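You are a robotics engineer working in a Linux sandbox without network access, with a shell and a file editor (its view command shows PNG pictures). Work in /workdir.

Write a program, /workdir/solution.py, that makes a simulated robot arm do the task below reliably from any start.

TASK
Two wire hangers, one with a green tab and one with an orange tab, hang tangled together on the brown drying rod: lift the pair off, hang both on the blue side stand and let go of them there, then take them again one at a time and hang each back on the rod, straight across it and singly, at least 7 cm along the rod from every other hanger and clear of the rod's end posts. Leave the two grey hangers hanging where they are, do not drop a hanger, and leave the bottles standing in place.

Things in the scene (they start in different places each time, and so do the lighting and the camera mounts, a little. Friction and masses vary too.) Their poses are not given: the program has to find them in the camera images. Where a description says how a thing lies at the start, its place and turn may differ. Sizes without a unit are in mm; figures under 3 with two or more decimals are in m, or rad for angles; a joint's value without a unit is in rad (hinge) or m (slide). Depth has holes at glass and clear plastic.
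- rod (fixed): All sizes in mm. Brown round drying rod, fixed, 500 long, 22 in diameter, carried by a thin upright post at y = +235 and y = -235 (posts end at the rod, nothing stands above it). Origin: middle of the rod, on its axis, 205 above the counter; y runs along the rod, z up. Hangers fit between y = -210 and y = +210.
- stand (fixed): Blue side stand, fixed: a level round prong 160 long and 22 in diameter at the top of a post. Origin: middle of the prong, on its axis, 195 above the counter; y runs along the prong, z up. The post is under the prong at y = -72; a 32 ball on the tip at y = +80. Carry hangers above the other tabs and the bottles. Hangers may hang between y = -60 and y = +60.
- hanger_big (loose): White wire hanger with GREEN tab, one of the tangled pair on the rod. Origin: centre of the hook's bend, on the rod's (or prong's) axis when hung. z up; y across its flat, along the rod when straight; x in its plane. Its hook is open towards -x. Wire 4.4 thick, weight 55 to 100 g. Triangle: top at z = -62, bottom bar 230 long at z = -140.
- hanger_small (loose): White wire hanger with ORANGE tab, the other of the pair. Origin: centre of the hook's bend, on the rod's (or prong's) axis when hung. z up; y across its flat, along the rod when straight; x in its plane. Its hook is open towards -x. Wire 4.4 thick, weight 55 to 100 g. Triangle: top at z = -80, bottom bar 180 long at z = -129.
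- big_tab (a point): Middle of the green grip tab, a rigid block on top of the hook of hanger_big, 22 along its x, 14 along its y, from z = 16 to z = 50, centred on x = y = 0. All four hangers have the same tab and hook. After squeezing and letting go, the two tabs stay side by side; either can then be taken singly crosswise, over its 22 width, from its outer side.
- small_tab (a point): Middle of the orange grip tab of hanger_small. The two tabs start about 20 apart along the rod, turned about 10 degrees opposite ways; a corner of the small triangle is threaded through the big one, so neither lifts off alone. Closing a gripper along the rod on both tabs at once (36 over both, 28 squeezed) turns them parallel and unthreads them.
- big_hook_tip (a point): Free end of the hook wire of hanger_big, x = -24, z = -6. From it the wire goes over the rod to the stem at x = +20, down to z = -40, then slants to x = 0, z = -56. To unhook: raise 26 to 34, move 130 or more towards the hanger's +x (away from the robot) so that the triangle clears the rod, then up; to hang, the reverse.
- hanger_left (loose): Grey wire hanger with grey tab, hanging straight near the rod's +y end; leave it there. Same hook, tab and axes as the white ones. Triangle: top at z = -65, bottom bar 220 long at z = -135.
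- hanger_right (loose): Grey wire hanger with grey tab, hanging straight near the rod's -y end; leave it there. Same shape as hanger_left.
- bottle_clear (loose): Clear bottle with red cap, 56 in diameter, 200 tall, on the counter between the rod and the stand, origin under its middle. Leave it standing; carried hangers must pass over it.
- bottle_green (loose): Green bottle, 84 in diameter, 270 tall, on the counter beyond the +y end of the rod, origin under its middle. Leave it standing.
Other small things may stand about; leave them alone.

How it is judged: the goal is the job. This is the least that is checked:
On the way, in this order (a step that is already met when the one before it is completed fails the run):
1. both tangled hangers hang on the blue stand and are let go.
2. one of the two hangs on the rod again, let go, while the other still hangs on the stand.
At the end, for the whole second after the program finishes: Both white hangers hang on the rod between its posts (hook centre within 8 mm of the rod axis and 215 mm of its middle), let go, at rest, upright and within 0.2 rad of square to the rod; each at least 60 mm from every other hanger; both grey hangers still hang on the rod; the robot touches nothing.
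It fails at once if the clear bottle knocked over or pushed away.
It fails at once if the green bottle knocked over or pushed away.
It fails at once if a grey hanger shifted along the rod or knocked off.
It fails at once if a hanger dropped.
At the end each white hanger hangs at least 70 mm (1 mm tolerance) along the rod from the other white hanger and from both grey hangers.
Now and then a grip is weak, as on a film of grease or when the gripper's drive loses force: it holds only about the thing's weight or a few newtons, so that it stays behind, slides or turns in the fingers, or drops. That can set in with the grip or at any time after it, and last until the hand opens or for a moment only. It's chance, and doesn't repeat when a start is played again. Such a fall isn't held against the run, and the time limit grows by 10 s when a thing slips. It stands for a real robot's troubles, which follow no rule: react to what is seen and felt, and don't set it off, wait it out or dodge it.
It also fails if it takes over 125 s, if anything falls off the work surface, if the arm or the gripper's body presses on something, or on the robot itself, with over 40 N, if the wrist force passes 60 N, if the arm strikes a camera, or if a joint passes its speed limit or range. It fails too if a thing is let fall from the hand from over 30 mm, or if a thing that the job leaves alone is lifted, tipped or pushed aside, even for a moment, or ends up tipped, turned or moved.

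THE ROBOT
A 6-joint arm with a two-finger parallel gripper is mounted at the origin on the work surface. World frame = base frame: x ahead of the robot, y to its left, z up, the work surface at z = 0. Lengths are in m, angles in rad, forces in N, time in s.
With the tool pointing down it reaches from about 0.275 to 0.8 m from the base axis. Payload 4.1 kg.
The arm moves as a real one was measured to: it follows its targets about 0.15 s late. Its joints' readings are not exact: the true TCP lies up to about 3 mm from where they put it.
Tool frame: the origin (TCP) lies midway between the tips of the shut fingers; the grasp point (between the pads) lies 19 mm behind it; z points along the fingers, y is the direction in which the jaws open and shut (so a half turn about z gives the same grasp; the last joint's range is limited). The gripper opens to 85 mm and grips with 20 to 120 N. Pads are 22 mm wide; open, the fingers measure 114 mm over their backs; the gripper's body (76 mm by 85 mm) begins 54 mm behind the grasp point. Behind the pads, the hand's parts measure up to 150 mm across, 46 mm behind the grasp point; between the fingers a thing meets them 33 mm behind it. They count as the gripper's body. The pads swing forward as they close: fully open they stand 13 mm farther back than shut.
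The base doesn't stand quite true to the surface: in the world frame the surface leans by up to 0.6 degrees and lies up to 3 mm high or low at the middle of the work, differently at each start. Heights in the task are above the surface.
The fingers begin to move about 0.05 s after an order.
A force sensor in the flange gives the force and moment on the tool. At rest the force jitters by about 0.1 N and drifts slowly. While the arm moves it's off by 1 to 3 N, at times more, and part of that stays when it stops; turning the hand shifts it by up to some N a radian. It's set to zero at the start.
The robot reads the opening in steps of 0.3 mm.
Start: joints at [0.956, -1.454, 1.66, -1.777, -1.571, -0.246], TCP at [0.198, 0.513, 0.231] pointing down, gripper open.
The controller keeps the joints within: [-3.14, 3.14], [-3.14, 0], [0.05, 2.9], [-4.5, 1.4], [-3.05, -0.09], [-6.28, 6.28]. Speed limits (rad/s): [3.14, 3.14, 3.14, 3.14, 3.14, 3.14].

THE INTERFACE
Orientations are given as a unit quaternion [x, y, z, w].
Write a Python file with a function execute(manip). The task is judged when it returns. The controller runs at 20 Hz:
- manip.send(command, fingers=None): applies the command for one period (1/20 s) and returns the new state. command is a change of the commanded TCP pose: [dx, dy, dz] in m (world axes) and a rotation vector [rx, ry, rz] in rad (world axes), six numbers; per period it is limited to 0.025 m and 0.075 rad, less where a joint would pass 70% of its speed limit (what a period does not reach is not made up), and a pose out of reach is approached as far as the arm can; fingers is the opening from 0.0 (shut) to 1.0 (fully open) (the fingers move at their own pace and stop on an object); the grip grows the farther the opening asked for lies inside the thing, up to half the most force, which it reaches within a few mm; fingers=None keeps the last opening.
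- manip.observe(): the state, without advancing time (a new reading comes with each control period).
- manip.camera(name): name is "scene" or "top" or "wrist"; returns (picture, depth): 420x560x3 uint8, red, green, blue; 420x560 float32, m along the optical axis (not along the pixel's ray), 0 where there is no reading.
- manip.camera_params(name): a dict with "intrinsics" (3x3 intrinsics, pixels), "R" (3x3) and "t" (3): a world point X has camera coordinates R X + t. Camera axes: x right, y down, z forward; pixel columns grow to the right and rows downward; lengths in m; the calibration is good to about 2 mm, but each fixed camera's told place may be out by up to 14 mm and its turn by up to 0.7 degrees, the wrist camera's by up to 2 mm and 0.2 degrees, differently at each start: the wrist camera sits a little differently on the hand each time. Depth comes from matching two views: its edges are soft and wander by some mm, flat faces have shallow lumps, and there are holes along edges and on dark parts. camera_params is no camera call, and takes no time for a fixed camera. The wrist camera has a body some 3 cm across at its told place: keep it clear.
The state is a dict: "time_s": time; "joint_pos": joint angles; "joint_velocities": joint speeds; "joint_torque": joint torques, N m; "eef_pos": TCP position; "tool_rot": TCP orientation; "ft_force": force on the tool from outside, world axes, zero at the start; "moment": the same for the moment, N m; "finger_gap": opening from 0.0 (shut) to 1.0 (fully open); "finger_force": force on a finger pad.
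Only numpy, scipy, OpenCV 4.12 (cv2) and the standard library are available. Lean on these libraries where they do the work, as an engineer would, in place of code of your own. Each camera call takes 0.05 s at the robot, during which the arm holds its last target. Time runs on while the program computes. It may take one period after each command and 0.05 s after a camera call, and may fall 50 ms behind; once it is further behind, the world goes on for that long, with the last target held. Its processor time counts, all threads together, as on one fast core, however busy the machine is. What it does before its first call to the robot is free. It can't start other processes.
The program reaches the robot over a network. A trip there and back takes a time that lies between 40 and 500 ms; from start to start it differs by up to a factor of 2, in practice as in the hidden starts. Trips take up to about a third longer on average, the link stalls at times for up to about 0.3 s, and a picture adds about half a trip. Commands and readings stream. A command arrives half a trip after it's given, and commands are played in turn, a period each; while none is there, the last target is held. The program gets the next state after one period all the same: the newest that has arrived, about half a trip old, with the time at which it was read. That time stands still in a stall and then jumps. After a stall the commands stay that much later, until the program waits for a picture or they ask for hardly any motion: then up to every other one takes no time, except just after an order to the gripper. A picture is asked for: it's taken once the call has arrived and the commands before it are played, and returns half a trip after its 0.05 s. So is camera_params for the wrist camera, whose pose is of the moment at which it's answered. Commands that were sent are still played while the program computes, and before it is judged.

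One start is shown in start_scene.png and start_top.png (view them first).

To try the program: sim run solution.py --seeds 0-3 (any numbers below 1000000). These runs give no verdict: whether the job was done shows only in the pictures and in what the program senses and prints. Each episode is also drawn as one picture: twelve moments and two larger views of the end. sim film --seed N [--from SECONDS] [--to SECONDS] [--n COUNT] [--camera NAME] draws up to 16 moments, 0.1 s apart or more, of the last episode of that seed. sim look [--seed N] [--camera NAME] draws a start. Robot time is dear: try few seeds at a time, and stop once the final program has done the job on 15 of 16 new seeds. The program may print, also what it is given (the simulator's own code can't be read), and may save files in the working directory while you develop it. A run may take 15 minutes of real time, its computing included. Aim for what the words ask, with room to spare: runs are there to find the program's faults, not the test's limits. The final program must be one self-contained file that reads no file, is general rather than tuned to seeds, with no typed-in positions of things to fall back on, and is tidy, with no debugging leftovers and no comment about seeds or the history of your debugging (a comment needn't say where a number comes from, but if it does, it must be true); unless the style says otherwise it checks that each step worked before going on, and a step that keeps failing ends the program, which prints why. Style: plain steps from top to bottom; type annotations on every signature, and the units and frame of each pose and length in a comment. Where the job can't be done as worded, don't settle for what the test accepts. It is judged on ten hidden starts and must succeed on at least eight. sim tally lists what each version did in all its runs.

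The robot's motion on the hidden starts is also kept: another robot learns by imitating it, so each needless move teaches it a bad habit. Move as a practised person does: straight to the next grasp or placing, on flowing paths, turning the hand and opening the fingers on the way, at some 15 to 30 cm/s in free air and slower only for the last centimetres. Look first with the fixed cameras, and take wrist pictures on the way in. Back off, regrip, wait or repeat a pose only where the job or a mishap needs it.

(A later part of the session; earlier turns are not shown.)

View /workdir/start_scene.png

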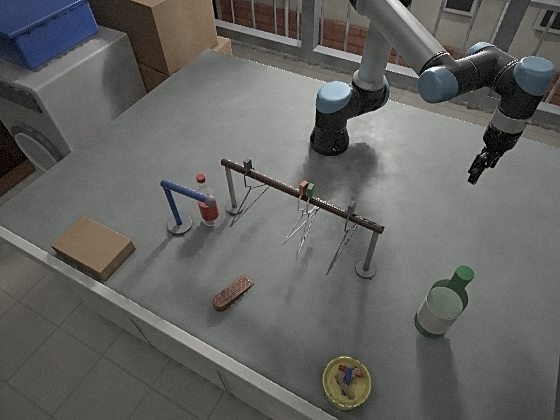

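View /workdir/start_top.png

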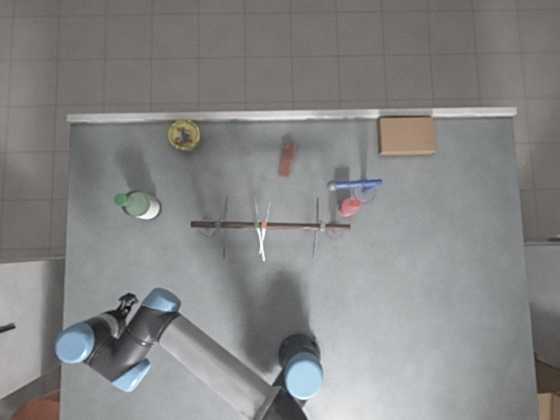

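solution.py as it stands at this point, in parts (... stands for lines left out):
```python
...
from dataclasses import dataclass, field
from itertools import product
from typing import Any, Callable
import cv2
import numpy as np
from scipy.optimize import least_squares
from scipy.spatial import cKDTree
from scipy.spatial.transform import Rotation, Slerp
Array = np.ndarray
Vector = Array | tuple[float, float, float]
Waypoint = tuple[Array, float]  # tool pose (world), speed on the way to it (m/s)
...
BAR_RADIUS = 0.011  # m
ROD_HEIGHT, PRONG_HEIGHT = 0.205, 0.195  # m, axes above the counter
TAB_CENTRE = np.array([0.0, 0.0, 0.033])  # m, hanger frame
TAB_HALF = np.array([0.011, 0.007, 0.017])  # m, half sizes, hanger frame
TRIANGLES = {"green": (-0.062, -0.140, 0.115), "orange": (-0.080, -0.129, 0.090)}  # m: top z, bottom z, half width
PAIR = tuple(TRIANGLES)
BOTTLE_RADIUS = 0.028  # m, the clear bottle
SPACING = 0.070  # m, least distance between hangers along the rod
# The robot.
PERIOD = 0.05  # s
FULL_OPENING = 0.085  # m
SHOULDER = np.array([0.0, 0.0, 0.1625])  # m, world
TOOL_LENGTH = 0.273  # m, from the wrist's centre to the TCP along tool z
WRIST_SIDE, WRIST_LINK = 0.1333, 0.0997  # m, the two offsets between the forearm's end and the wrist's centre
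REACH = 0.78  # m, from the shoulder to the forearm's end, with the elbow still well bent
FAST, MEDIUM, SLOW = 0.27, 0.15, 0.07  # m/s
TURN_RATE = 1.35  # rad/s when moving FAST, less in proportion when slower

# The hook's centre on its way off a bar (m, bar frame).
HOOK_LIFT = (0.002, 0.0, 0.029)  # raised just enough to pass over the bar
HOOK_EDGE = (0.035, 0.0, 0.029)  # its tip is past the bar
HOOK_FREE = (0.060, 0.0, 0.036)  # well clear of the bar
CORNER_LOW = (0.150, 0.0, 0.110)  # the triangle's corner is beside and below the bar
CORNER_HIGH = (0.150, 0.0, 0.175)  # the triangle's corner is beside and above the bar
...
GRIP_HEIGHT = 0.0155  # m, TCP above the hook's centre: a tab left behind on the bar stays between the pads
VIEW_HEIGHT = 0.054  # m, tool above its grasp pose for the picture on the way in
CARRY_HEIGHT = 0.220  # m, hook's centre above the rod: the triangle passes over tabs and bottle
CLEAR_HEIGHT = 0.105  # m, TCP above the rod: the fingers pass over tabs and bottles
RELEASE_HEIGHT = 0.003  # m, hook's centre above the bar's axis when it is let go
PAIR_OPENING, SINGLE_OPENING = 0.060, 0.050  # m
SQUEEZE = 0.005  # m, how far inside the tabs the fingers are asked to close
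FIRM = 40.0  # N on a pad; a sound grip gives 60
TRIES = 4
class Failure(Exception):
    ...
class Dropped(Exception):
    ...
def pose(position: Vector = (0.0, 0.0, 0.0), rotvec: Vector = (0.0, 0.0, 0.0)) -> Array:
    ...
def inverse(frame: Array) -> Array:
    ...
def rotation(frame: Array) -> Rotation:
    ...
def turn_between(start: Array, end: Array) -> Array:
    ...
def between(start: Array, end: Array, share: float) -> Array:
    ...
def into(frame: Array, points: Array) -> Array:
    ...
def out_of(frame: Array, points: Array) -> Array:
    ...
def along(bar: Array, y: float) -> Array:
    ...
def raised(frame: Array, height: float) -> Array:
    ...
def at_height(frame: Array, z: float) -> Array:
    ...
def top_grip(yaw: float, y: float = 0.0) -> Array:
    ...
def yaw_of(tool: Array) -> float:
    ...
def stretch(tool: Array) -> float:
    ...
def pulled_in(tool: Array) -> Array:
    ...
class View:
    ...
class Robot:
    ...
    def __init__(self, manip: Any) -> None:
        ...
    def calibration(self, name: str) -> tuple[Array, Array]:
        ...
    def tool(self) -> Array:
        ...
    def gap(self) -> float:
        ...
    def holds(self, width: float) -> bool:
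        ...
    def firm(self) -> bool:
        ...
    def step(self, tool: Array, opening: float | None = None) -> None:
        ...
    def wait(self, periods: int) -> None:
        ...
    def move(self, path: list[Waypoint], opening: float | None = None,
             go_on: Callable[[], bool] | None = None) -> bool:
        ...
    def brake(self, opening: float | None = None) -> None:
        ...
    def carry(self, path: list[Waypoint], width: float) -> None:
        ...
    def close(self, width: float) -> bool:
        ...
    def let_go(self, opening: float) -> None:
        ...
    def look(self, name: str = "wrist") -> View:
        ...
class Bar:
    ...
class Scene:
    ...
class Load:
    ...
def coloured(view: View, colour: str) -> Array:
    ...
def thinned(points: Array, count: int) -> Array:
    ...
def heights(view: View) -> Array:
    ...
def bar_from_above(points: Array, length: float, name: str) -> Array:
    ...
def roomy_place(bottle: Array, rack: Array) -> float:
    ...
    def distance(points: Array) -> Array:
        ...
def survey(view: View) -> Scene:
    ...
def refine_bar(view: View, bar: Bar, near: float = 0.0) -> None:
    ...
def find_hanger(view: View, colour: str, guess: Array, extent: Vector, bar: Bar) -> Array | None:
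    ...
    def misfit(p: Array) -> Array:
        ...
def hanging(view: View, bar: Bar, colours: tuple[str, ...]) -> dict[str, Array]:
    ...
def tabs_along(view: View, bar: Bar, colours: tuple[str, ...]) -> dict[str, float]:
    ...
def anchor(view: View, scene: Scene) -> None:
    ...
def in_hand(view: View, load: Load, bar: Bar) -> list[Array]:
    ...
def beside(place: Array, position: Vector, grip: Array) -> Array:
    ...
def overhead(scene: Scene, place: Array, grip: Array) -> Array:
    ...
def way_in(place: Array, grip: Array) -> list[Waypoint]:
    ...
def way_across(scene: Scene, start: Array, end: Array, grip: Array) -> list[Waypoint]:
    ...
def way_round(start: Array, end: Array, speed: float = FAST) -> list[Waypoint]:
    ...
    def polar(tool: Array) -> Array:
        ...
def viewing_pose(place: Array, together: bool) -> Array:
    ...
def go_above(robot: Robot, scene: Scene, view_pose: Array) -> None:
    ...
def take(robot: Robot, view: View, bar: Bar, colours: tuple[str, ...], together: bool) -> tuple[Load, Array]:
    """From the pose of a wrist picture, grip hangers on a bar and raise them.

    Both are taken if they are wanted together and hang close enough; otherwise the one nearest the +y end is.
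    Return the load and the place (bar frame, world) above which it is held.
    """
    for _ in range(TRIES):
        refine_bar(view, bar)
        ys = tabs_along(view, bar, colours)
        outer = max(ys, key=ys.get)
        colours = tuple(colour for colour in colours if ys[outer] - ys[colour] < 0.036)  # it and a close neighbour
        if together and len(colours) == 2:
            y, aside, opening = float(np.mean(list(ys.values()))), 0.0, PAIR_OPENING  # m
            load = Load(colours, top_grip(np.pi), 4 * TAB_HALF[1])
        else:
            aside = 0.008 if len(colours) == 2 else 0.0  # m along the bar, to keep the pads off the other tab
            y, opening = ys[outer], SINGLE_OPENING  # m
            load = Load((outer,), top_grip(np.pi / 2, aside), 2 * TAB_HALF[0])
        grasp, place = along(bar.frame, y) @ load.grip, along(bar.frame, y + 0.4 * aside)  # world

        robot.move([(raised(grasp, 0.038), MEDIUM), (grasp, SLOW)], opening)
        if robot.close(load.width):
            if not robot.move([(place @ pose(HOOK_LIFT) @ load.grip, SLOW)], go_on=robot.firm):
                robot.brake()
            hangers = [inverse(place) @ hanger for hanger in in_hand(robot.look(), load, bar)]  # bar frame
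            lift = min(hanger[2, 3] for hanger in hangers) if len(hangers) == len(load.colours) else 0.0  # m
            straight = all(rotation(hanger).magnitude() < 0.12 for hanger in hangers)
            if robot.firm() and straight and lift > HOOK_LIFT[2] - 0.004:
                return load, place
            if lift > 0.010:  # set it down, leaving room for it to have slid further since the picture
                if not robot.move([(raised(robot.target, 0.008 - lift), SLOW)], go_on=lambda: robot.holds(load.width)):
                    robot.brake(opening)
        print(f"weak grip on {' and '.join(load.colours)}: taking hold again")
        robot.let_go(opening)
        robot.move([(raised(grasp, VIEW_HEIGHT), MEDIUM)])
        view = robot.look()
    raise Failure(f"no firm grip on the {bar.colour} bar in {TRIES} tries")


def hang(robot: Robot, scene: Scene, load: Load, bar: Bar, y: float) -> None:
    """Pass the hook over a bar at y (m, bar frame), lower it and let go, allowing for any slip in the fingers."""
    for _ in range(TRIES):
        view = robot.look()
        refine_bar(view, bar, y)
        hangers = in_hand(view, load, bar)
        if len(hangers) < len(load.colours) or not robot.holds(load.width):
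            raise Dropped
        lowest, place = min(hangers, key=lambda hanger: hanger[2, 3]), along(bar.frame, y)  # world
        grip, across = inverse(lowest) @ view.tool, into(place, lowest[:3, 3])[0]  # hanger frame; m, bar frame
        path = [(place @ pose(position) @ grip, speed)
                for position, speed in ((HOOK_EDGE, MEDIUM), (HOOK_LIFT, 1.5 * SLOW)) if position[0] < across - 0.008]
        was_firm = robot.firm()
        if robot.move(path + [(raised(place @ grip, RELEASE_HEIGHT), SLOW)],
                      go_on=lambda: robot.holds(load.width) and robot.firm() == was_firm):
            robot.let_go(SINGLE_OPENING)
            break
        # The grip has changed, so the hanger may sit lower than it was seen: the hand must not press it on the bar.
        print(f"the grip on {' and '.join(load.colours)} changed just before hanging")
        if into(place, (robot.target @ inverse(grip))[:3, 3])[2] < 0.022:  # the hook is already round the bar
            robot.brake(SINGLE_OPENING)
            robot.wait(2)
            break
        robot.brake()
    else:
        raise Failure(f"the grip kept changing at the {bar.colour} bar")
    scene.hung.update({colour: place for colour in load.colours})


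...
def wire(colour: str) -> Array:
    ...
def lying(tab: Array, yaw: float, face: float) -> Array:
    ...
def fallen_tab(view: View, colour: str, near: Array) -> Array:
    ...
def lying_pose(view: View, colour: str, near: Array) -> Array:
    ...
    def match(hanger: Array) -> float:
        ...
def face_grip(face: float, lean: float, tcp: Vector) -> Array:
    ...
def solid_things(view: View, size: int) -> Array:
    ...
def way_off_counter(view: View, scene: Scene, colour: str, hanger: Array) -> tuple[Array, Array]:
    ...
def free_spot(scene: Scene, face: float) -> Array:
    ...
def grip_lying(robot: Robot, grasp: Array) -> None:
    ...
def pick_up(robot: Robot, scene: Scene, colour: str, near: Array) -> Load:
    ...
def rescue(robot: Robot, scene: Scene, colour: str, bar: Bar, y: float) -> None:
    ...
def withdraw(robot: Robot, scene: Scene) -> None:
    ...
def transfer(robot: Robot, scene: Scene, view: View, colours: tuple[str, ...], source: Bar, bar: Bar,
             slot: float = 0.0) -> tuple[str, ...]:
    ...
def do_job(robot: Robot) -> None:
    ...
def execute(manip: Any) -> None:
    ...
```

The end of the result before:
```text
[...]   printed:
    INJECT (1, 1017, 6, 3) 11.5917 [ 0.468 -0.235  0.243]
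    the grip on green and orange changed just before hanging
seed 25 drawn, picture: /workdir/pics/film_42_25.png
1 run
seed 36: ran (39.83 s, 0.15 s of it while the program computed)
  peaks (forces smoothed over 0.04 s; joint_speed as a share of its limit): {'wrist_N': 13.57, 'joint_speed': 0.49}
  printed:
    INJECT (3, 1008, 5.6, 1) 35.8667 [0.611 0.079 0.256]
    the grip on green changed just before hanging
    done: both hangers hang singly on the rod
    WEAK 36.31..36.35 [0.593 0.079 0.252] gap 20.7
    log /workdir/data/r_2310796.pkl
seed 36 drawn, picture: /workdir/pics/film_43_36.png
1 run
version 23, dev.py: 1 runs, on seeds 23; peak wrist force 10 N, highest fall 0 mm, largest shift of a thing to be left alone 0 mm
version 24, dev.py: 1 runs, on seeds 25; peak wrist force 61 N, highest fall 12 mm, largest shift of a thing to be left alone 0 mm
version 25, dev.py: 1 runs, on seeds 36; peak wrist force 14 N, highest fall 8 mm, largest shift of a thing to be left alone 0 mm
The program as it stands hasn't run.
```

```bash
cd /workdir; python3 - <<'E'
s=open('solution.py').read()
s=s.replace("[(raised(place @ grip, RELEASE_HEIGHT), SLOW)]","[(raised(place @ grip, RELEASE_HEIGHT), GENTLE)]").replace("FAST, MEDIUM, SLOW = 0.27, 0.15, 0.07","FAST, MEDIUM, SLOW, GENTLE = 0.27, 0.15, 0.07, 0.045").replace("SLOW / 2","GENTLE").replace("0.008 - lift), SLOW)","0.008 - lift), GENTLE)")
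open('solution.py','w').write(s)
E
awk 'length>120{print FILENAME": "FNR": "length}' solution.py; sed -n '150,460p' solution.py
```

```bash
cd /workdir; sed -n '460,900p' solution.py
```

```text
solution.py: 513: 121
solution.py: 572: 121
solution.py: 654: 123
solution.py: 703: 122

# ---------------------------------------------------------------- the robot

@dataclass
class View:
    """One picture."""
    hsv: Array  # OpenCV's hue, saturation and value per pixel
    points: Array  # m, world, per pixel; NaN where there is no depth
    intrinsics: Array  # 3x3, pixels
    camera: Array  # camera pose (world)
    tool: Array  # tool pose (world)


class Robot:
    """Flowing tool motion, the fingers and the cameras."""

    def __init__(self, manip: Any) -> None:
        self.manip = manip
        self.previous = self.target = self.tool()  # the last two commanded tool poses (world)
        self.wrist_intrinsics, camera = self.calibration("wrist")
        self.wrist_mount = inverse(self.target) @ camera  # camera pose (tool frame)

    def calibration(self, name: str) -> tuple[Array, Array]:
        """A camera's intrinsics (pixels) and pose (world)."""
        params = self.manip.camera_params(name)
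        return params["intrinsics"], inverse(pose(params["t"], Rotation.from_matrix(params["R"]).as_rotvec()))

    def tool(self) -> Array:
        """Measured tool pose (world)."""
        state = self.manip.observe()
        return pose(state["eef_pos"], Rotation.from_quat(state["tool_rot"]).as_rotvec())

    def gap(self) -> float:
        """Measured opening (m)."""
        return self.manip.observe()["finger_gap"] * FULL_OPENING

    def holds(self, width: float) -> bool:
        """Whether a thing of a width (m) is still between the fingers."""
        return self.gap() > width - 0.7 * SQUEEZE

    def firm(self) -> bool:
        """Whether the fingers press on something as they should."""
        return self.manip.observe()["finger_force"] > FIRM

    def step(self, tool: Array, opening: float | None = None) -> None:
        """Command a tool pose (world) for one period, and an opening (m) if given."""
        command = np.r_[tool[:3, 3] - self.target[:3, 3], turn_between(self.target, tool)]
        self.manip.send(command, None if opening is None else opening / FULL_OPENING)
        self.previous, self.target = self.target, tool

    def wait(self, periods: int) -> None:
        for _ in range(periods):
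            self.step(self.target)

    def move(self, path: list[Waypoint], opening: float | None = None,
             go_on: Callable[[], bool] | None = None) -> bool:
        """Pass the waypoints in one motion with rounded corners, setting the opening (m) on the way.

        If go_on turns false, return False at once; the caller then brakes.
        """
        poses = np.array([self.target] + [tool for tool, _ in path])  # world
        durations = [max(np.linalg.norm(end[:3, 3] - start[:3, 3]) / speed,
                         np.linalg.norm(turn_between(start, end)) / (TURN_RATE * speed / FAST), 1e-3)
                     for start, (end, speed) in zip(poses, path)]
        times = np.cumsum([0.0] + durations)
        window = np.hanning(10)[1:-1] / np.hanning(10).sum()
        margin = (len(window) - 1) * PERIOD
        ticks = np.clip(np.arange(PERIOD - margin, times[-1] + margin + PERIOD, PERIOD), 0.0, times[-1])
        positions = np.column_stack([np.convolve(np.interp(ticks, times, axis), window, "valid")
                                     for axis in poses[:, :3, 3].T])
        turns = Slerp(times, Rotation.from_matrix(poses[:, :3, :3]))(ticks)
        for index, position in enumerate(positions):
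            self.step(pose(position, turns[index:index + len(window)].mean(window).as_rotvec()),
                      opening if index == 0 else None)
            if go_on is not None and not go_on():
                return False
        return True

    def brake(self, opening: float | None = None) -> None:
        """Come to rest from a motion that was cut short, setting the opening (m) at once if given."""
        previous, latest = self.previous, self.target
        for share in (1.7, 2.1, 2.2):
            self.step(between(previous, latest, share), opening)
            opening = None

    def carry(self, path: list[Waypoint], width: float) -> None:
        """Move with a thing of a width (m) in the fingers; raise Dropped if they lose it."""
        if not self.move(path, go_on=lambda: self.holds(width)):
            self.brake()
            raise Dropped

    def close(self, width: float) -> bool:
        """Close the fingers on a thing of a width (m); return whether they hold it firmly."""
        self.step(self.target, width - SQUEEZE)
        for _ in range(30):
            self.wait(1)
            if self.firm() and abs(self.gap() - width) < 0.0025:
                return True
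        return False

    def let_go(self, opening: float) -> None:
        """Let the lagging arm arrive, then open the fingers to an opening (m)."""
        self.wait(3)
        self.step(self.target, opening)
        self.wait(3)

    def look(self, name: str = "wrist") -> View:
        """Take a picture; for the wrist camera the lagging arm first comes to rest."""
        if name == "wrist":
            self.wait(3)
        picture, depth = self.manip.camera(name)
        tool = self.tool()
        if name == "wrist":
            intrinsics, camera = self.wrist_intrinsics, tool @ self.wrist_mount
        else:
            intrinsics, camera = self.calibration(name)
        rows, columns = np.indices(depth.shape, dtype=np.float32)
        depth = np.where(depth > 0, depth, np.float32(np.nan))
        points = cv2.transform(np.dstack([columns * depth, rows * depth, depth]),
                               np.c_[camera[:3, :3] @ inverse(intrinsics), camera[:3, 3]])
        return View(cv2.cvtColor(picture, cv2.COLOR_RGB2HSV), points, intrinsics, camera, tool)


# ---------------------------------------------------------------- seeing

@dataclass
class Bar:
    """The rod or the stand's prong."""
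    colour: str
    frame: Array  # bar frame (world), refined by the wrist pictures
    ends: tuple[float, float]  # m, y of its ends in that frame
    span: float  # m, how far from that frame's origin white hangers are looked for


@dataclass
class Scene:
    """Where the job is done."""
    rod: Bar  # its origin is where the pair hangs at the start
    stand: Bar  # its origin is where the pair is to hang
    greys: tuple[float, float]  # m, y of the grey hangers in the rod's frame
    overview: View  # the first picture from above
    hung: dict[str, Array] = field(default_factory=dict)  # poses (world) of the white hangers that were hung up


@dataclass
class Load:
    """What the fingers hold."""
    colours: tuple[str, ...]
    grip: Array  # tool pose (hanger frame)
    width: float  # m, between the pads


def coloured(view: View, colour: str) -> Array:
    """Mask of the pixels that have a colour and a depth."""
    hue, saturation, value = cv2.split(view.hsv)
    if colour == "green":
        mask = (hue > 45) & (hue < 88) & (saturation > 60) & (value > 15)
    elif colour == "orange":
        mask = (hue > 4) & (hue < 22) & (saturation > 90) & (value > 40)
    elif colour == "red":
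        mask = ((hue < 4) | (hue > 172)) & (saturation > 75)
    elif colour == "brown":
        mask = ((hue < 22) | (hue > 172)) & (saturation > 35)
    else:
        mask = (hue > 98) & (hue < 125) & (saturation > 65)
    return mask & np.isfinite(view.points[..., 2])


def thinned(points: Array, count: int) -> Array:
    """At most about count of the points, evenly taken."""
    return points[::len(points) // count + 1].astype(float)


def heights(view: View) -> Array:
    """Height (m) above the counter per pixel; NaN outside the arm's working area."""
    x, y, z = np.moveaxis(view.points, -1, 0)
    area = (x > -0.2) & (np.abs(np.hypot(x, y) - 0.6) < 0.35)
    low = thinned(view.points[area & (np.abs(z) < 0.04)], 1500)
    plane = least_squares(lambda p: low[:, :2] @ p[:2] + p[2] - low[:, 2], np.zeros(3), loss="soft_l1", f_scale=0.002).x
    return np.where(area, z - plane[0] * x - plane[1] * y - plane[2], np.nan)


def bar_from_above(points: Array, length: float, name: str) -> Array:
    """Bar frame (world) in the middle of a bar of a length (m), from points (m, world) that are mostly on its top."""
    if len(points) < 40:
        raise Failure(f"the {name} is not seen from above")
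    dx, dy, x, y = cv2.fitLine(np.float32(points[:, :2] * 1000), cv2.DIST_WELSCH, 12.0, 0.01, 0.001).ravel()
    bar = pose((x / 1000, y / 1000, np.median(points[:, 2]) - 0.8 * BAR_RADIUS), (0.0, 0.0, np.arctan(-dx / dy)))
    local = into(bar, points)
    ys = np.sort(local[np.abs(local[:, 0]) < 1.5 * BAR_RADIUS, 1])
    stops = np.searchsorted(ys, ys + length + 0.01)
    first = np.argmax(stops - np.arange(len(ys)))  # the stretch of that length with most points
    return along(bar, float(np.percentile(ys[first:stops[first]], [1, 99]).mean()))


def roomy_place(bottle: Array, rack: Array) -> float:
    """The y on the prong with most room for the hangers, from the bottle's cap and points on the rod's end.

    All are in m, in the stand's frame.
    """
    places = np.arange(-0.048, 0.0481, 0.001)

    def distance(points: Array) -> Array:
        # On their way in and out the hangers sweep x = -0.115 to 0.265 and, about their place, y = -0.010 to 0.013.
        dx = np.maximum(np.abs(points[:, 0] - 0.075) - 0.19, 0.0)
        dy = np.maximum(np.abs(points[:, 1] - places[:, None] - 0.0015) - 0.0115, 0.0)
        return np.hypot(dx, dy).min(axis=1)

    to_post, to_ball = places + 0.054, 0.051 - places  # these are fixed, so they get the smaller share of the room
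    room = np.minimum.reduce([distance(bottle[None]) - BOTTLE_RADIUS, distance(rack), 1.5 * to_post, 2.0 * to_ball])
    if room.max() < 0.002:
        raise Failure("there is no room for the hangers on the stand")
    return float(places[np.argmax(room)])


def survey(view: View) -> Scene:
    """Find the rod, the hangers on it and the stand in the top camera's picture."""
    height = np.where(view.points[..., 0] > 0.25, heights(view), np.nan)  # m; the robot itself is left out
    reddish = coloured(view, "brown") & (np.abs(height - ROD_HEIGHT - 0.005) < 0.018)  # the rod and the bottle's cap
    on_prong = coloured(view, "blue") & (np.abs(height - PRONG_HEIGHT - 0.008) < 0.015)
    rod = bar_from_above(view.points[reddish & ~coloured(view, "red")], 0.5, "rod")
    stand = along(bar_from_above(view.points[on_prong], 0.16, "stand"), 0.009)  # the ball hides the prong's tip

    # The tabs are the bumps on the rod: a grey one near each end and the pair between them.
    bumps = into(rod, view.points[np.abs(height - ROD_HEIGHT - 0.045) < 0.020])  # m, rod frame
    ys = np.sort(bumps[(np.abs(bumps[:, 0]) < 0.025) & (np.abs(bumps[:, 1]) < 0.24), 1])
    tabs = [float(group.mean()) for group in np.split(ys, np.flatnonzero(np.diff(ys) > 0.025) + 1) if len(group) > 3]
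    if len(tabs) != 3:
        raise Failure(f"expected two grey hangers and the pair on the rod, but saw {len(tabs)} groups of tabs")
    right, pair, left = tabs  # m, y in the rod frame

    # The bottle, the rod's end and the grey hanger there may all stand close to the prong.
    points = view.points[reddish]
    on_rod = np.all(np.abs(into(rod, points)[:, :2]) < (0.02, 0.255), axis=1)
    if np.sum(~on_rod) < 12:
        raise Failure("the clear bottle's cap is not seen from above")
    cap = np.median(points[~on_rod], axis=0)  # m, world
    cap += 0.01 * (cap - view.camera[:3, 3])  # the side that the camera sees draws the patch's middle towards it
    rack = np.vstack([points[on_rod], out_of(rod, np.linspace((-0.11, right, 0.0), (0.11, right, 0.0), 12))])
    place = roomy_place(into(stand, cap), into(stand, rack))
    return Scene(Bar("brown", along(rod, pair), (-0.25 - pair, 0.25 - pair), 0.25),
                 Bar("blue", along(stand, place), (-0.08 - place, 0.096 - place), 0.06),
                 (right - pair, left - pair), view)


def refine_bar(view: View, bar: Bar, near: float = 0.0) -> None:
    """Correct a bar's frame by a cylinder fitted to a wrist picture around y = near (m, bar frame)."""
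    guess = along(bar.frame, near)
    local = into(guess, view.points[coloured(view, bar.colour)])
    x, y, z = thinned(local[np.all(np.abs(local) < (0.04, 0.12, 0.03), axis=1)], 1200).T
    if len(x) < 200:
        raise Failure(f"the {bar.colour} bar is not in the wrist picture")
    fit = least_squares(lambda p: np.hypot(x - p[0] + p[2] * y, z - p[1] - p[3] * y) - BAR_RADIUS,
                        [np.median(x), np.median(z) - 0.8 * BAR_RADIUS, 0.0, 0.0], loss="cauchy", f_scale=0.001)
    if np.median(np.abs(fit.fun)) > 0.002:
        raise Failure(f"the {bar.colour} bar does not look round in the wrist picture")
    bar.frame = along(guess @ pose((fit.x[0], 0.0, fit.x[1]), (0.0, 0.0, fit.x[2])), -near)


def find_hanger(view: View, colour: str, guess: Array, extent: Vector, bar: Bar) -> Array | None:
    """Pose (world) of a hanger by a bar, from a box fitted to its tab.

    The tab is sought within an extent (m, hanger axes) of where it is for the guessed pose (world).
    """
    centre = guess @ pose(TAB_CENTRE)
    mask = coloured(view, colour)
    points = view.points[mask]
    off_bar = np.linalg.norm(into(bar.frame, points)[:, ::2], axis=1) > BAR_RADIUS + 0.004
    mask[mask] = off_bar & np.all(np.abs(into(centre, points)) < extent, axis=1)
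    _, labels, stats, _ = cv2.connectedComponentsWithStats(mask.astype(np.uint8))
    areas = stats[1:, cv2.CC_STAT_AREA]
    if areas.max(initial=0) < 150:
        return None
    local = into(centre, thinned(view.points[labels == 1 + np.argmax(areas)], 500))
    top = local[local[:, 2] > np.percentile(local[:, 2], 95) - 0.003]
    start = np.r_[np.median(top, axis=0) - (0.0, 0.0, TAB_HALF[2]), np.zeros(3)]

    def misfit(p: Array) -> Array:
        outside = np.abs((local - p[:3]) @ Rotation.from_rotvec(p[3:]).as_matrix()) - TAB_HALF
        distance = np.linalg.norm(np.maximum(outside, 0.0), axis=1) + np.minimum(outside.max(axis=1), 0.0)
        return np.r_[distance, 0.2 * (p[:3] - start[:3]), 0.01 * p[3:]]

    fit = least_squares(misfit, start, loss="soft_l1", f_scale=0.001, x_scale=[1, 1, 1, 50, 50, 50], max_nfev=20)
    return centre @ pose(fit.x[:3], fit.x[3:]) @ pose(-TAB_CENTRE)


def hanging(view: View, bar: Bar, colours: tuple[str, ...]) -> dict[str, Array]:
    """Poses (bar frame) of those of the given hangers that hang on a bar."""
    found = {}
    for colour in colours:
        hanger = find_hanger(view, colour, bar.frame, (0.035, bar.span, 0.03), bar)
        if hanger is not None:
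            local = inverse(bar.frame) @ hanger
            if np.hypot(local[0, 3], local[2, 3]) < 0.012:
                found[colour] = local
    return found


def tabs_along(view: View, bar: Bar, colours: tuple[str, ...]) -> dict[str, float]:
    """The y (m, bar frame) of the tabs of hangers that must all hang on a bar."""
    found = hanging(view, bar, colours)
    if len(found) < len(colours):
        raise Failure(f"not all of the hangers ({', '.join(colours)}) are seen on the {bar.colour} bar")
    return {colour: float(out_of(local, TAB_CENTRE)[1]) for colour, local in found.items()}


def anchor(view: View, scene: Scene) -> None:
    """Move the whole scene by the top camera's error, as a wrist picture of the pair shows it."""
    told = scene.rod.frame[:3, 3]  # m, world
    refine_bar(view, scene.rod)
    scene.rod.frame = along(scene.rod.frame, float(np.mean(list(tabs_along(view, scene.rod, PAIR).values()))))
```

```text
    scene.rod.frame = along(scene.rod.frame, float(np.mean(list(tabs_along(view, scene.rod, PAIR).values()))))
    error = scene.rod.frame[:3, 3] - told  # m, world
    scene.stand.frame = pose(error) @ scene.stand.frame
    scene.overview.points += error


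def in_hand(view: View, load: Load, bar: Bar) -> list[Array]:
    """Poses (world) of the hangers seen at the fingers, which can only slide and turn in the plane of the pads."""
    expected = view.tool @ inverse(load.grip)
    tab = out_of(inverse(load.grip), TAB_CENTRE)  # m, tool frame
    hangers = []
    for colour in load.colours:
        seen = find_hanger(view, colour, expected, (0.04, 0.035, 0.05), bar)
        if seen is not None:
            slide = (into(view.tool, out_of(seen, TAB_CENTRE)) - tab) * (1.0, 0.0, 1.0)  # m, tool frame
            turn = turn_between(expected, seen) @ view.tool[:3, 1]  # rad, about the jaws' axis
            slip = pose(tab + slide, (0.0, turn if abs(turn) > 0.05 else 0.0, 0.0)) @ pose(-tab)
            hangers.append(view.tool @ slip @ inverse(load.grip))
    return hangers


# ---------------------------------------------------------------- paths

def beside(place: Array, position: Vector, grip: Array) -> Array:
    """Tool pose (world) for a hanger at a position (m, in the bar frame place), swung about the bar to be in reach."""
    for tilt in np.arange(0.0, 0.6, 0.02):
        tool = place @ pose(rotvec=(0.0, -tilt, 0.0)) @ pose(position) @ grip
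        if stretch(tool) < REACH:
            return tool
    raise Failure("the place beside the bar is out of reach")


def overhead(scene: Scene, place: Array, grip: Array) -> Array:
    """Tool pose (world) for a hanger at carrying height over the way in to a place (bar frame, world)."""
    return pulled_in(at_height(place @ pose(CORNER_HIGH), scene.rod.frame[2, 3] + CARRY_HEIGHT) @ grip)


def way_in(place: Array, grip: Array) -> list[Waypoint]:
    """Down past a bar and in, until the hook is about to pass over a place (bar frame, world)."""
    return [(beside(place, position, grip), FAST) for position in (CORNER_HIGH, CORNER_LOW, HOOK_FREE)]


def way_across(scene: Scene, start: Array, end: Array, grip: Array) -> list[Waypoint]:
    """Off the bar at one place, over tabs and bottle, and in to another place (bar frames, world)."""
    return ([(beside(start, HOOK_FREE, grip), MEDIUM), (beside(start, CORNER_LOW, grip), FAST),
             (beside(start, CORNER_HIGH, grip), FAST)]
            + [(overhead(scene, between(start, end, share), grip), FAST) for share in (0.2, 0.5, 0.8)]
            + way_in(end, grip))


def way_round(start: Array, end: Array, speed: float = FAST) -> list[Waypoint]:
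    """Round the base from one tool pose to another (world), turning the way that keeps the last joint in range."""
    def polar(tool: Array) -> Array:
        return np.array([np.hypot(tool[0, 3], tool[1, 3]), np.arctan2(tool[1, 3], tool[0, 3]), tool[2, 3], yaw_of(tool)])

    unturned = [pose(rotvec=(0.0, 0.0, -yaw_of(tool))) @ tool for tool in (start, end)]
    path = []
    for share in np.linspace(0.2, 1.0, 5):
        radius, heading, z, yaw = (1 - share) * polar(start) + share * polar(end)
        tool = pose(rotvec=(0.0, 0.0, yaw)) @ between(*unturned, share)
        tool[:3, 3] = radius * np.cos(heading), radius * np.sin(heading), z
        path.append((pulled_in(tool), speed))
    return path


def viewing_pose(place: Array, together: bool) -> Array:
    """Tool pose (world) above a place (bar frame, world), jaws along the bar for the pair or else across it."""
    return raised(place @ top_grip(np.pi if together else np.pi / 2), VIEW_HEIGHT)


def go_above(robot: Robot, scene: Scene, view_pose: Array) -> None:
    """Take the open hand up off the tabs and to a viewing pose (world), over whatever lies between."""
    clear = raised(robot.target, 0.040)
    path = [(clear, MEDIUM)] if robot.target[2, 3] < view_pose[2, 3] else []
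    if np.linalg.norm(view_pose[:2, 3] - clear[:2, 3]) > 0.1:
        z = scene.rod.frame[2, 3] + CLEAR_HEIGHT - 0.015  # m, world
        path += [(at_height(between(clear, view_pose, share), z), FAST) for share in (0.2, 0.7)]
    robot.move(path + [(view_pose, FAST)])


# ---------------------------------------------------------------- taking and hanging

def take(robot: Robot, view: View, bar: Bar, colours: tuple[str, ...], together: bool) -> tuple[Load, Array]:
    """From the pose of a wrist picture, grip hangers on a bar and raise them.

    Both are taken if they are wanted together and hang close enough; otherwise the one nearest the +y end is.
    Return the load and the place (bar frame, world) above which it is held.
    """
    for _ in range(TRIES):
        refine_bar(view, bar)
        ys = tabs_along(view, bar, colours)
        outer = max(ys, key=ys.get)
        colours = tuple(colour for colour in colours if ys[outer] - ys[colour] < 0.036)  # it and a close neighbour
        if together and len(colours) == 2:
            y, aside, opening = float(np.mean(list(ys.values()))), 0.0, PAIR_OPENING  # m
            load = Load(colours, top_grip(np.pi), 4 * TAB_HALF[1])
        else:
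            aside = 0.008 if len(colours) == 2 else 0.0  # m along the bar, to keep the pads off the other tab
            y, opening = ys[outer], SINGLE_OPENING  # m
            load = Load((outer,), top_grip(np.pi / 2, aside), 2 * TAB_HALF[0])
        grasp, place = along(bar.frame, y) @ load.grip, along(bar.frame, y + 0.4 * aside)  # world

        robot.move([(raised(grasp, 0.038), MEDIUM), (grasp, SLOW)], opening)
        if robot.close(load.width):
            if not robot.move([(place @ pose(HOOK_LIFT) @ load.grip, SLOW)], go_on=robot.firm):
                robot.brake()
            hangers = [inverse(place) @ hanger for hanger in in_hand(robot.look(), load, bar)]  # bar frame
            lift = min(hanger[2, 3] for hanger in hangers) if len(hangers) == len(load.colours) else 0.0  # m
            straight = all(rotation(hanger).magnitude() < 0.12 for hanger in hangers)
            if robot.firm() and straight and lift > HOOK_LIFT[2] - 0.004:
                return load, place
            if lift > 0.010:  # set it down, leaving room for it to have slid further since the picture
                if not robot.move([(raised(robot.target, 0.008 - lift), GENTLE)], go_on=lambda: robot.holds(load.width)):
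                    robot.brake(opening)
        print(f"weak grip on {' and '.join(load.colours)}: taking hold again")
        robot.let_go(opening)
        robot.move([(raised(grasp, VIEW_HEIGHT), MEDIUM)])
        view = robot.look()
    raise Failure(f"no firm grip on the {bar.colour} bar in {TRIES} tries")


def hang(robot: Robot, scene: Scene, load: Load, bar: Bar, y: float) -> None:
    """Pass the hook over a bar at y (m, bar frame), lower it and let go, allowing for any slip in the fingers."""
    for _ in range(TRIES):
        view = robot.look()
        refine_bar(view, bar, y)
        hangers = in_hand(view, load, bar)
        if len(hangers) < len(load.colours) or not robot.holds(load.width):
            raise Dropped
        lowest, place = min(hangers, key=lambda hanger: hanger[2, 3]), along(bar.frame, y)  # world
        grip, across = inverse(lowest) @ view.tool, into(place, lowest[:3, 3])[0]  # hanger frame; m, bar frame
        path = [(place @ pose(position) @ grip, speed)
                for position, speed in ((HOOK_EDGE, MEDIUM), (HOOK_LIFT, 1.5 * SLOW)) if position[0] < across - 0.008]
        was_firm = robot.firm()
        if robot.move(path + [(raised(place @ grip, RELEASE_HEIGHT), GENTLE)],
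                      go_on=lambda: robot.holds(load.width) and robot.firm() == was_firm):
            robot.let_go(SINGLE_OPENING)
            break
        # The grip has changed, so the hanger may sit lower than it was seen: the hand must not press it on the bar.
        print(f"the grip on {' and '.join(load.colours)} changed just before hanging")
        if into(place, (robot.target @ inverse(grip))[:3, 3])[2] < 0.022:  # the hook is already round the bar
            robot.brake(SINGLE_OPENING)
            robot.wait(2)
            break
        robot.brake()
    else:
        raise Failure(f"the grip kept changing at the {bar.colour} bar")
    scene.hung.update({colour: place for colour in load.colours})


# ---------------------------------------------------------------- a fallen hanger

def wire(colour: str) -> Array:
    """Points (m, hanger frame) along a hanger's wire."""
    top, bottom, half = TRIANGLES[colour]
    x, z = np.transpose([(-0.024, -0.006), (-0.02, 0.003), (0.0, 0.015), (0.02, 0.003), (0.02, -0.04), (0.0, -0.056),
                         (0.0, top), (half, bottom), (-half, bottom), (0.0, top)])
    length = np.r_[0.0, np.cumsum(np.hypot(np.diff(x), np.diff(z)))]
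    stops = np.arange(0.0, length[-1], 0.006)
    return np.column_stack([np.interp(stops, length, x), np.zeros_like(stops), np.interp(stops, length, z)])


def lying(tab: Array, yaw: float, face: float) -> Array:
    """Pose (world) of a hanger that lies with its tab's centre at a point (m, world), +y up (face 1) or down (-1)."""
    return pose(tab, (0.0, 0.0, yaw)) @ pose(rotvec=(face * np.pi / 2, 0.0, 0.0)) @ pose(-TAB_CENTRE)


def fallen_tab(view: View, colour: str, near: Array) -> Array:
    """Points (m, world) of the tab-sized patch of a colour on the counter that is nearest a point (m, world)."""
    mask = (coloured(view, colour) & (np.abs(heights(view) - 0.02) < 0.04)
            & (np.linalg.norm(view.points[..., :2] - near[:2], axis=-1) < 0.45)).astype(np.uint8)
    _, labels, stats, _ = cv2.connectedComponentsWithStats(cv2.dilate(mask, np.ones((3, 3))))
    patches = [view.points[(labels == label) & (mask > 0)]
               for label in 1 + np.flatnonzero(stats[1:, cv2.CC_STAT_AREA] > 50)]
    sizes = [np.sort(cv2.minAreaRect(patch[:, :2].copy())[1]) for patch in patches]  # m
    tabs = [patch for patch, size in zip(patches, sizes) if 0.013 < size[0] < 0.035 and 0.022 < size[1] < 0.05]
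    if not tabs:
        raise Failure(f"the fallen {colour} hanger is not seen on the counter")
    return min(tabs, key=lambda tab: np.linalg.norm(tab[:, :2].mean(axis=0) - near[:2]))


def lying_pose(view: View, colour: str, near: Array) -> Array:
    """Pose (world) of a hanger that lies flat near a point (m, world): its wire is matched to thin bright lines."""
    tab = fallen_tab(view, colour, near)
    top = np.percentile(tab[:, 2], 70)  # m, world
    centre = np.r_[cv2.minAreaRect(tab[tab[:, 2] > top - 0.004, :2].copy())[0], top - TAB_HALF[1]]
    lines = cv2.morphologyEx(view.hsv[..., 2], cv2.MORPH_TOPHAT, np.ones((11, 11)))
    lines = cv2.GaussianBlur(np.minimum(lines, 50).astype(np.float32), (0, 0), 2.0)
    points = wire(colour)

    def match(hanger: Array) -> float:
        pixels = (into(view.camera, out_of(hanger, points)) @ view.intrinsics.T).astype(np.float32)
        return float(cv2.remap(lines, pixels[None, :, :2] / pixels[None, :, 2:], None, cv2.INTER_LINEAR).mean())

    best = max((lying(centre, yaw, face) for yaw, face in product(np.radians(np.arange(0, 360, 1.5)), (1, -1))), key=match)
    if match(best) < np.median(lines) + 6.0:
        raise Failure(f"the fallen {colour} hanger is not seen lying flat")
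    return best


def face_grip(face: float, lean: float, tcp: Vector) -> Array:
    """Grip across a tab's width, leaning (rad) from its top towards its +y (face 1) or -y (face -1) side.

    tcp (m, hanger frame) is given for the +y side.
    """
    grip = pose(rotvec=(-face * lean, 0.0, 0.0)) @ top_grip(face * np.pi / 2)
    grip[:3, 3] = np.multiply(tcp, (1.0, face, 1.0))
    return grip


def solid_things(view: View, size: int) -> Array:
    """Points (m, world x and y) on things that stand on the counter; patches under size (odd) pixels are noise."""
    height = heights(view)
    mask = cv2.morphologyEx(np.uint8((height > 0.03) & (height < 0.28)), cv2.MORPH_OPEN, np.ones((size, size)))
    return thinned(view.points[mask > 0], 3000)[:, :2]


def way_off_counter(view: View, scene: Scene, colour: str, hanger: Array) -> tuple[Array, Array]:
    """A grip from above on a lying hanger (pose, world), and the pose (world) to slide it to before lifting it."""
    rod, stand = scene.rod, scene.stand
    places = [along(rod.frame, y) for y in scene.greys] + list(scene.hung.values())  # world
    above = cKDTree(np.vstack(
        [out_of(bar.frame, np.linspace((0, bar.ends[0], 0), (0, bar.ends[1], 0), 60)) for bar in (rod, stand)]
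        + [out_of(place, np.linspace((-0.115, 0, 0), (0.115, 0, 0), 30)) for place in places])[:, :2])
    things = np.vstack([solid_things(view, 7), solid_things(scene.overview, 3)])
    posts = [along(rod.frame, rod.ends[0] + 0.015), along(rod.frame, rod.ends[1] - 0.015),
             along(stand.frame, stand.ends[0] + 0.008)]  # world
    standing = cKDTree(np.vstack([things[above.query(things)[0] > 0.03]] + [post[:2, 3] for post in posts]))
    # The hand from above, as discs (m, tool frame): its two sides, the wrist and the camera.
    discs = np.array([(0.0, 0.035, 0.0), (0.0, -0.035, 0.0), (0.0, 0.0, 0.0), (0.079, 0.025, 0.0)])
    radii = np.array([0.040, 0.040, 0.056, 0.036])
    upright = face_grip(np.sign(hanger[2, 1]), np.pi / 2, (0.0, -0.004, 0.033))
    tab, outline = out_of(hanger, TAB_CENTRE), wire(colour)
    touching = np.sum(standing.query(out_of(hanger, outline)[:, :2])[0] < 0.02)  # it may have fallen against a thing

    best, shortest = None, 0.3  # the best way so far, and how far it slides (m)
    for grip, curl, heading in product((upright, upright @ pose(rotvec=(0.0, 0.0, np.pi))),
                                       (0.0, 5.0, -5.0, 15.0, -15.0), np.radians(range(0, 360, 20))):  # curl: rad/m
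        for distance in np.arange(0.0, min(shortest, 1.6 / max(abs(curl), 1.0)), 0.01):
            shift = distance * np.array([np.cos(heading), np.sin(heading), 0.0])  # m, world
            slid = pose(tab + shift, (0.0, 0.0, curl * distance)) @ pose(-tab) @ hanger
            tool = slid @ grip
            hand, wires = out_of(tool, discs)[:, :2], out_of(slid, outline)[:, :2]
            if (np.any(np.minimum(above.query(hand)[0], standing.query(hand)[0] - 0.012) < radii) or stretch(tool) > REACH
                    or abs(yaw_of(tool) - yaw_of(hanger @ grip)) > np.pi
                    or np.sum(standing.query(wires)[0] < 0.02) > touching):
                break
            if above.query(wires)[0].min() > 0.03 and stretch(raised(tool, ROD_HEIGHT + CLEAR_HEIGHT)) < REACH:
                best, shortest = (grip, slid), distance
                break
    if best is None:
        raise Failure(f"the fallen {colour} hanger lies where the hand cannot safely get it")
    return best


def free_spot(scene: Scene, face: float) -> Array:
    """Pose (world) for a hanger lying on empty counter to the robot's right, its tab towards the base."""
    things = cKDTree(solid_things(scene.overview, 3))
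    counter = cKDTree(thinned(scene.overview.points[np.abs(heights(scene.overview)) < 0.01], 6000)[:, :2])
    for heading in np.radians(range(-70, -101, -5)):
        outward = np.array([np.cos(heading), np.sin(heading)])
        strip = np.outer([0.45, 0.6, 0.75], outward)  # m, world: under the leaning hand, the tab and the triangle
        if things.query(strip)[0].min() > 0.14 and counter.query(strip)[0].max() < 0.02:
            return lying(np.r_[strip[1], TAB_HALF[1]], heading - face * np.pi / 2, face)
    raise Failure("there is no empty counter on which to regrip the fallen hanger")


def grip_lying(robot: Robot, grasp: Array) -> None:
    """Come down to a grasp (tool pose, world) on a lying hanger's tab, close on it and raise it off the counter."""
    robot.move([(raised(grasp, 0.04), FAST), (grasp, SLOW)])
    for _ in range(TRIES):
        robot.wait(3)
        if robot.close(2 * TAB_HALF[0]):
            if robot.move([(raised(grasp, 0.012), GENTLE)], go_on=robot.firm):
                return
            robot.brake()
        robot.let_go(SINGLE_OPENING)
        robot.move([(grasp, SLOW)])
    raise Failure(f"no firm grip on the fallen hanger in {TRIES} tries")


def pick_up(robot: Robot, scene: Scene, colour: str, near: Array) -> Load:
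    """Pick a hanger off the counter near a point (m, world), with a grip in which it can be hung."""
    clear = scene.rod.frame[2, 3] + CLEAR_HEIGHT  # m, world z
    width = 2 * TAB_HALF[0]

    # Find it, roughly with the scene camera and then from above with the wrist camera.
    tab = fallen_tab(robot.look("scene"), colour, near).mean(axis=0)  # m, world
    above = at_height(pose(tab) @ top_grip(np.pi / 2, 0.02), clear)
    robot.move(way_round(robot.target, above))
    view = robot.look()
    hanger = lying_pose(view, colour, tab)
    face = float(np.sign(hanger[2, 1]))

    # Take it from above, slide it out from under the bars, and lay it down where the hand has room to lean.
    grip, free = way_off_counter(view, scene, colour, hanger)
    spot = free_spot(scene, face)
    robot.move(way_round(robot.target, at_height(hanger @ grip, clear)), 0.040)
    grip_lying(robot, hanger @ grip)
    slid = raised(free @ grip, 0.012)
    robot.carry([(slid, MEDIUM), (at_height(slid, clear), FAST)]
                + way_round(at_height(slid, clear), at_height(spot @ grip, clear))
                + [(raised(spot @ grip, 0.06), FAST)], width)
    counter = robot.look().points[..., 2]  # m, world z
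    spot = raised(spot, float(np.median(counter[np.abs(counter) < 0.025])))
    robot.carry([(raised(spot @ grip, 0.003), SLOW)], width)
    robot.let_go(SINGLE_OPENING)

    # Take it again at a slant, so that the hand stays above the bar when the hanger is upright.
    slanted = face_grip(face, np.radians(40), (0.0, 0.0025, 0.024))
    over = raised(robot.target, 0.05)
    robot.move([(over, MEDIUM)] + way_round(over, raised(spot @ slanted, 0.05), 0.7 * FAST))
    grip_lying(robot, spot @ slanted)
    return Load((colour,), slanted, width)


def rescue(robot: Robot, scene: Scene, colour: str, bar: Bar, y: float) -> None:
    """Pick up a fallen hanger and hang it on a bar at y (m, bar frame)."""
    for _ in range(2):
        try:
            load = pick_up(robot, scene, colour, robot.target[:3, 3])
            place = along(bar.frame, y)
            high = at_height(robot.target, scene.rod.frame[2, 3] + CARRY_HEIGHT)
            robot.carry([(high, FAST)] + way_round(high, overhead(scene, place, load.grip)) + way_in(place, load.grip),
                        load.width)
            hang(robot, scene, load, bar, y)
            clear = at_height(robot.target, scene.rod.frame[2, 3] + CLEAR_HEIGHT)
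            robot.move([(clear, MEDIUM)] + way_round(clear, at_height(viewing_pose(place, False), clear[2, 3])))
            return
        except Dropped:
            print(f"the {colour} hanger slipped again")
            withdraw(robot, scene)
    raise Failure(f"the {colour} hanger keeps slipping from the fingers")


def withdraw(robot: Robot, scene: Scene) -> None:
    """After a slip, open the fingers and rise clear of everything."""
    z = max(robot.target[2, 3], scene.rod.frame[2, 3] + CLEAR_HEIGHT)  # m, world
    robot.move([(pulled_in(at_height(robot.target, z)), MEDIUM)], SINGLE_OPENING)


# ---------------------------------------------------------------- the job

def transfer(robot: Robot, scene: Scene, view: View, colours: tuple[str, ...], source: Bar, bar: Bar,
             slot: float = 0.0) -> tuple[str, ...]:
    """From the pose of a wrist picture, move what one grip takes of the given hangers to the other bar.

    They go to y = slot (m, bar frame). Return the colours of the hangers that are still to be moved.
    """
    to_stand = bar is scene.stand
    # Hangers that a slip has parted reach the stand one by one, and are hung side by side there.
    own = {colour: slot + (side if to_stand else 0.0) for colour, side in zip(PAIR, (0.012, -0.012))}  # m, bar frame
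    for _ in range(TRIES):
        load, start = take(robot, view, source, colours, together=to_stand)
        left = tuple(colour for colour in colours if colour not in load.colours)
        y = float(np.mean([own[colour] for colour in load.colours]))
        end = along(bar.frame, y)
        for colour in load.colours:
            scene.hung.pop(colour, None)
        try:
            robot.carry(way_across(scene, start, end, load.grip), load.width)
            hang(robot, scene, load, bar, y)
            return left
        except Dropped:
            print(f"{' and '.join(load.colours)} slipped from the fingers")

        # The bar that the hand is near may have caught it; otherwise it lies on the counter.
        lost_at = robot.target[:3, 3]  # m, world
        withdraw(robot, scene)
        caught = {}
        nearest, place = min((source, start), (bar, end), key=lambda side: np.linalg.norm(side[1][:3, 3] - lost_at))
        if np.linalg.norm(place[:2, 3] - lost_at[:2]) < 0.19:
            above = viewing_pose(place, together=len(load.colours) == 2)
            robot.move([(pulled_in(at_height(above, robot.target[2, 3])), FAST), (above, FAST)])
            view = robot.look()
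            caught = hanging(view, nearest, load.colours)
        if nearest is source and len(caught) == len(load.colours):
            continue
        scene.hung.update({colour: nearest.frame @ local for colour, local in caught.items()})
        for colour in load.colours:
            if colour not in caught:
                withdraw(robot, scene)
                rescue(robot, scene, colour, bar, own[colour])
        return left + (tuple(caught) if nearest is source else ())
    raise Failure(f"the hangers kept slipping back onto the {source.colour} bar")


def do_job(robot: Robot) -> None:
    # 1. Find everything from above, and divide the rod between the grey hangers into three.
    scene = survey(robot.look("top"))
    rod, stand = scene.rod, scene.stand
    room = (scene.greys[1] - scene.greys[0]) / 3  # m
    if room < SPACING + 0.005:
        raise Failure("the grey hangers leave too little room on the rod")
    far, near = scene.greys[1] - room, scene.greys[0] + room  # m, y in the rod's frame

    # 2. Go to the pair, rising above the height of the green bottle on the way.
    above_pair = viewing_pose(rod.frame, together=True)
    risen = at_height(between(robot.target, above_pair, 0.3), rod.frame[2, 3] + CLEAR_HEIGHT)
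    robot.move([(risen, FAST), (above_pair, FAST)], PAIR_OPENING)
    view = robot.look()
    anchor(view, scene)

    # 3. Squeeze both tabs together, which unthreads the hangers, and hang both on the stand.
    left = transfer(robot, scene, view, PAIR, rod, stand)
    if left:  # a slip has parted the pair
        go_above(robot, scene, viewing_pose(rod.frame, together=True))
        transfer(robot, scene, robot.look(), left, rod, stand)

    # 4. Take them one at a time and hang each in its own place on the rod, the far one first.
    left = PAIR
    for slot in (far, near):
        go_above(robot, scene, viewing_pose(stand.frame, together=False))
        left = transfer(robot, scene, robot.look(), left, stand, rod, slot)

    # 5. Rise clear and check that both hang straight and apart.
    go_above(robot, scene, raised(viewing_pose(along(rod.frame, near + 0.055), together=False), 0.09))
    view = robot.look()
    refine_bar(view, rod, (far + near) / 2)
    found = hanging(view, rod, PAIR)
    if len(found) < 2:
        raise Failure("the hangers are not both seen on the rod")
    if any(rotation(local).magnitude() > 0.2 for local in found.values()):
        raise Failure("a hanger looks crooked on the rod")
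    if np.diff(np.sort([local[1, 3] for local in found.values()] + list(scene.greys))).min() < SPACING:
        raise Failure("the hangers hang too close together")
    print("done: both hangers hang singly on the rod")


def execute(manip: Any) -> None:
    try:
        do_job(Robot(manip))
    except Failure as reason:
        print(f"stopped: {reason}")
```

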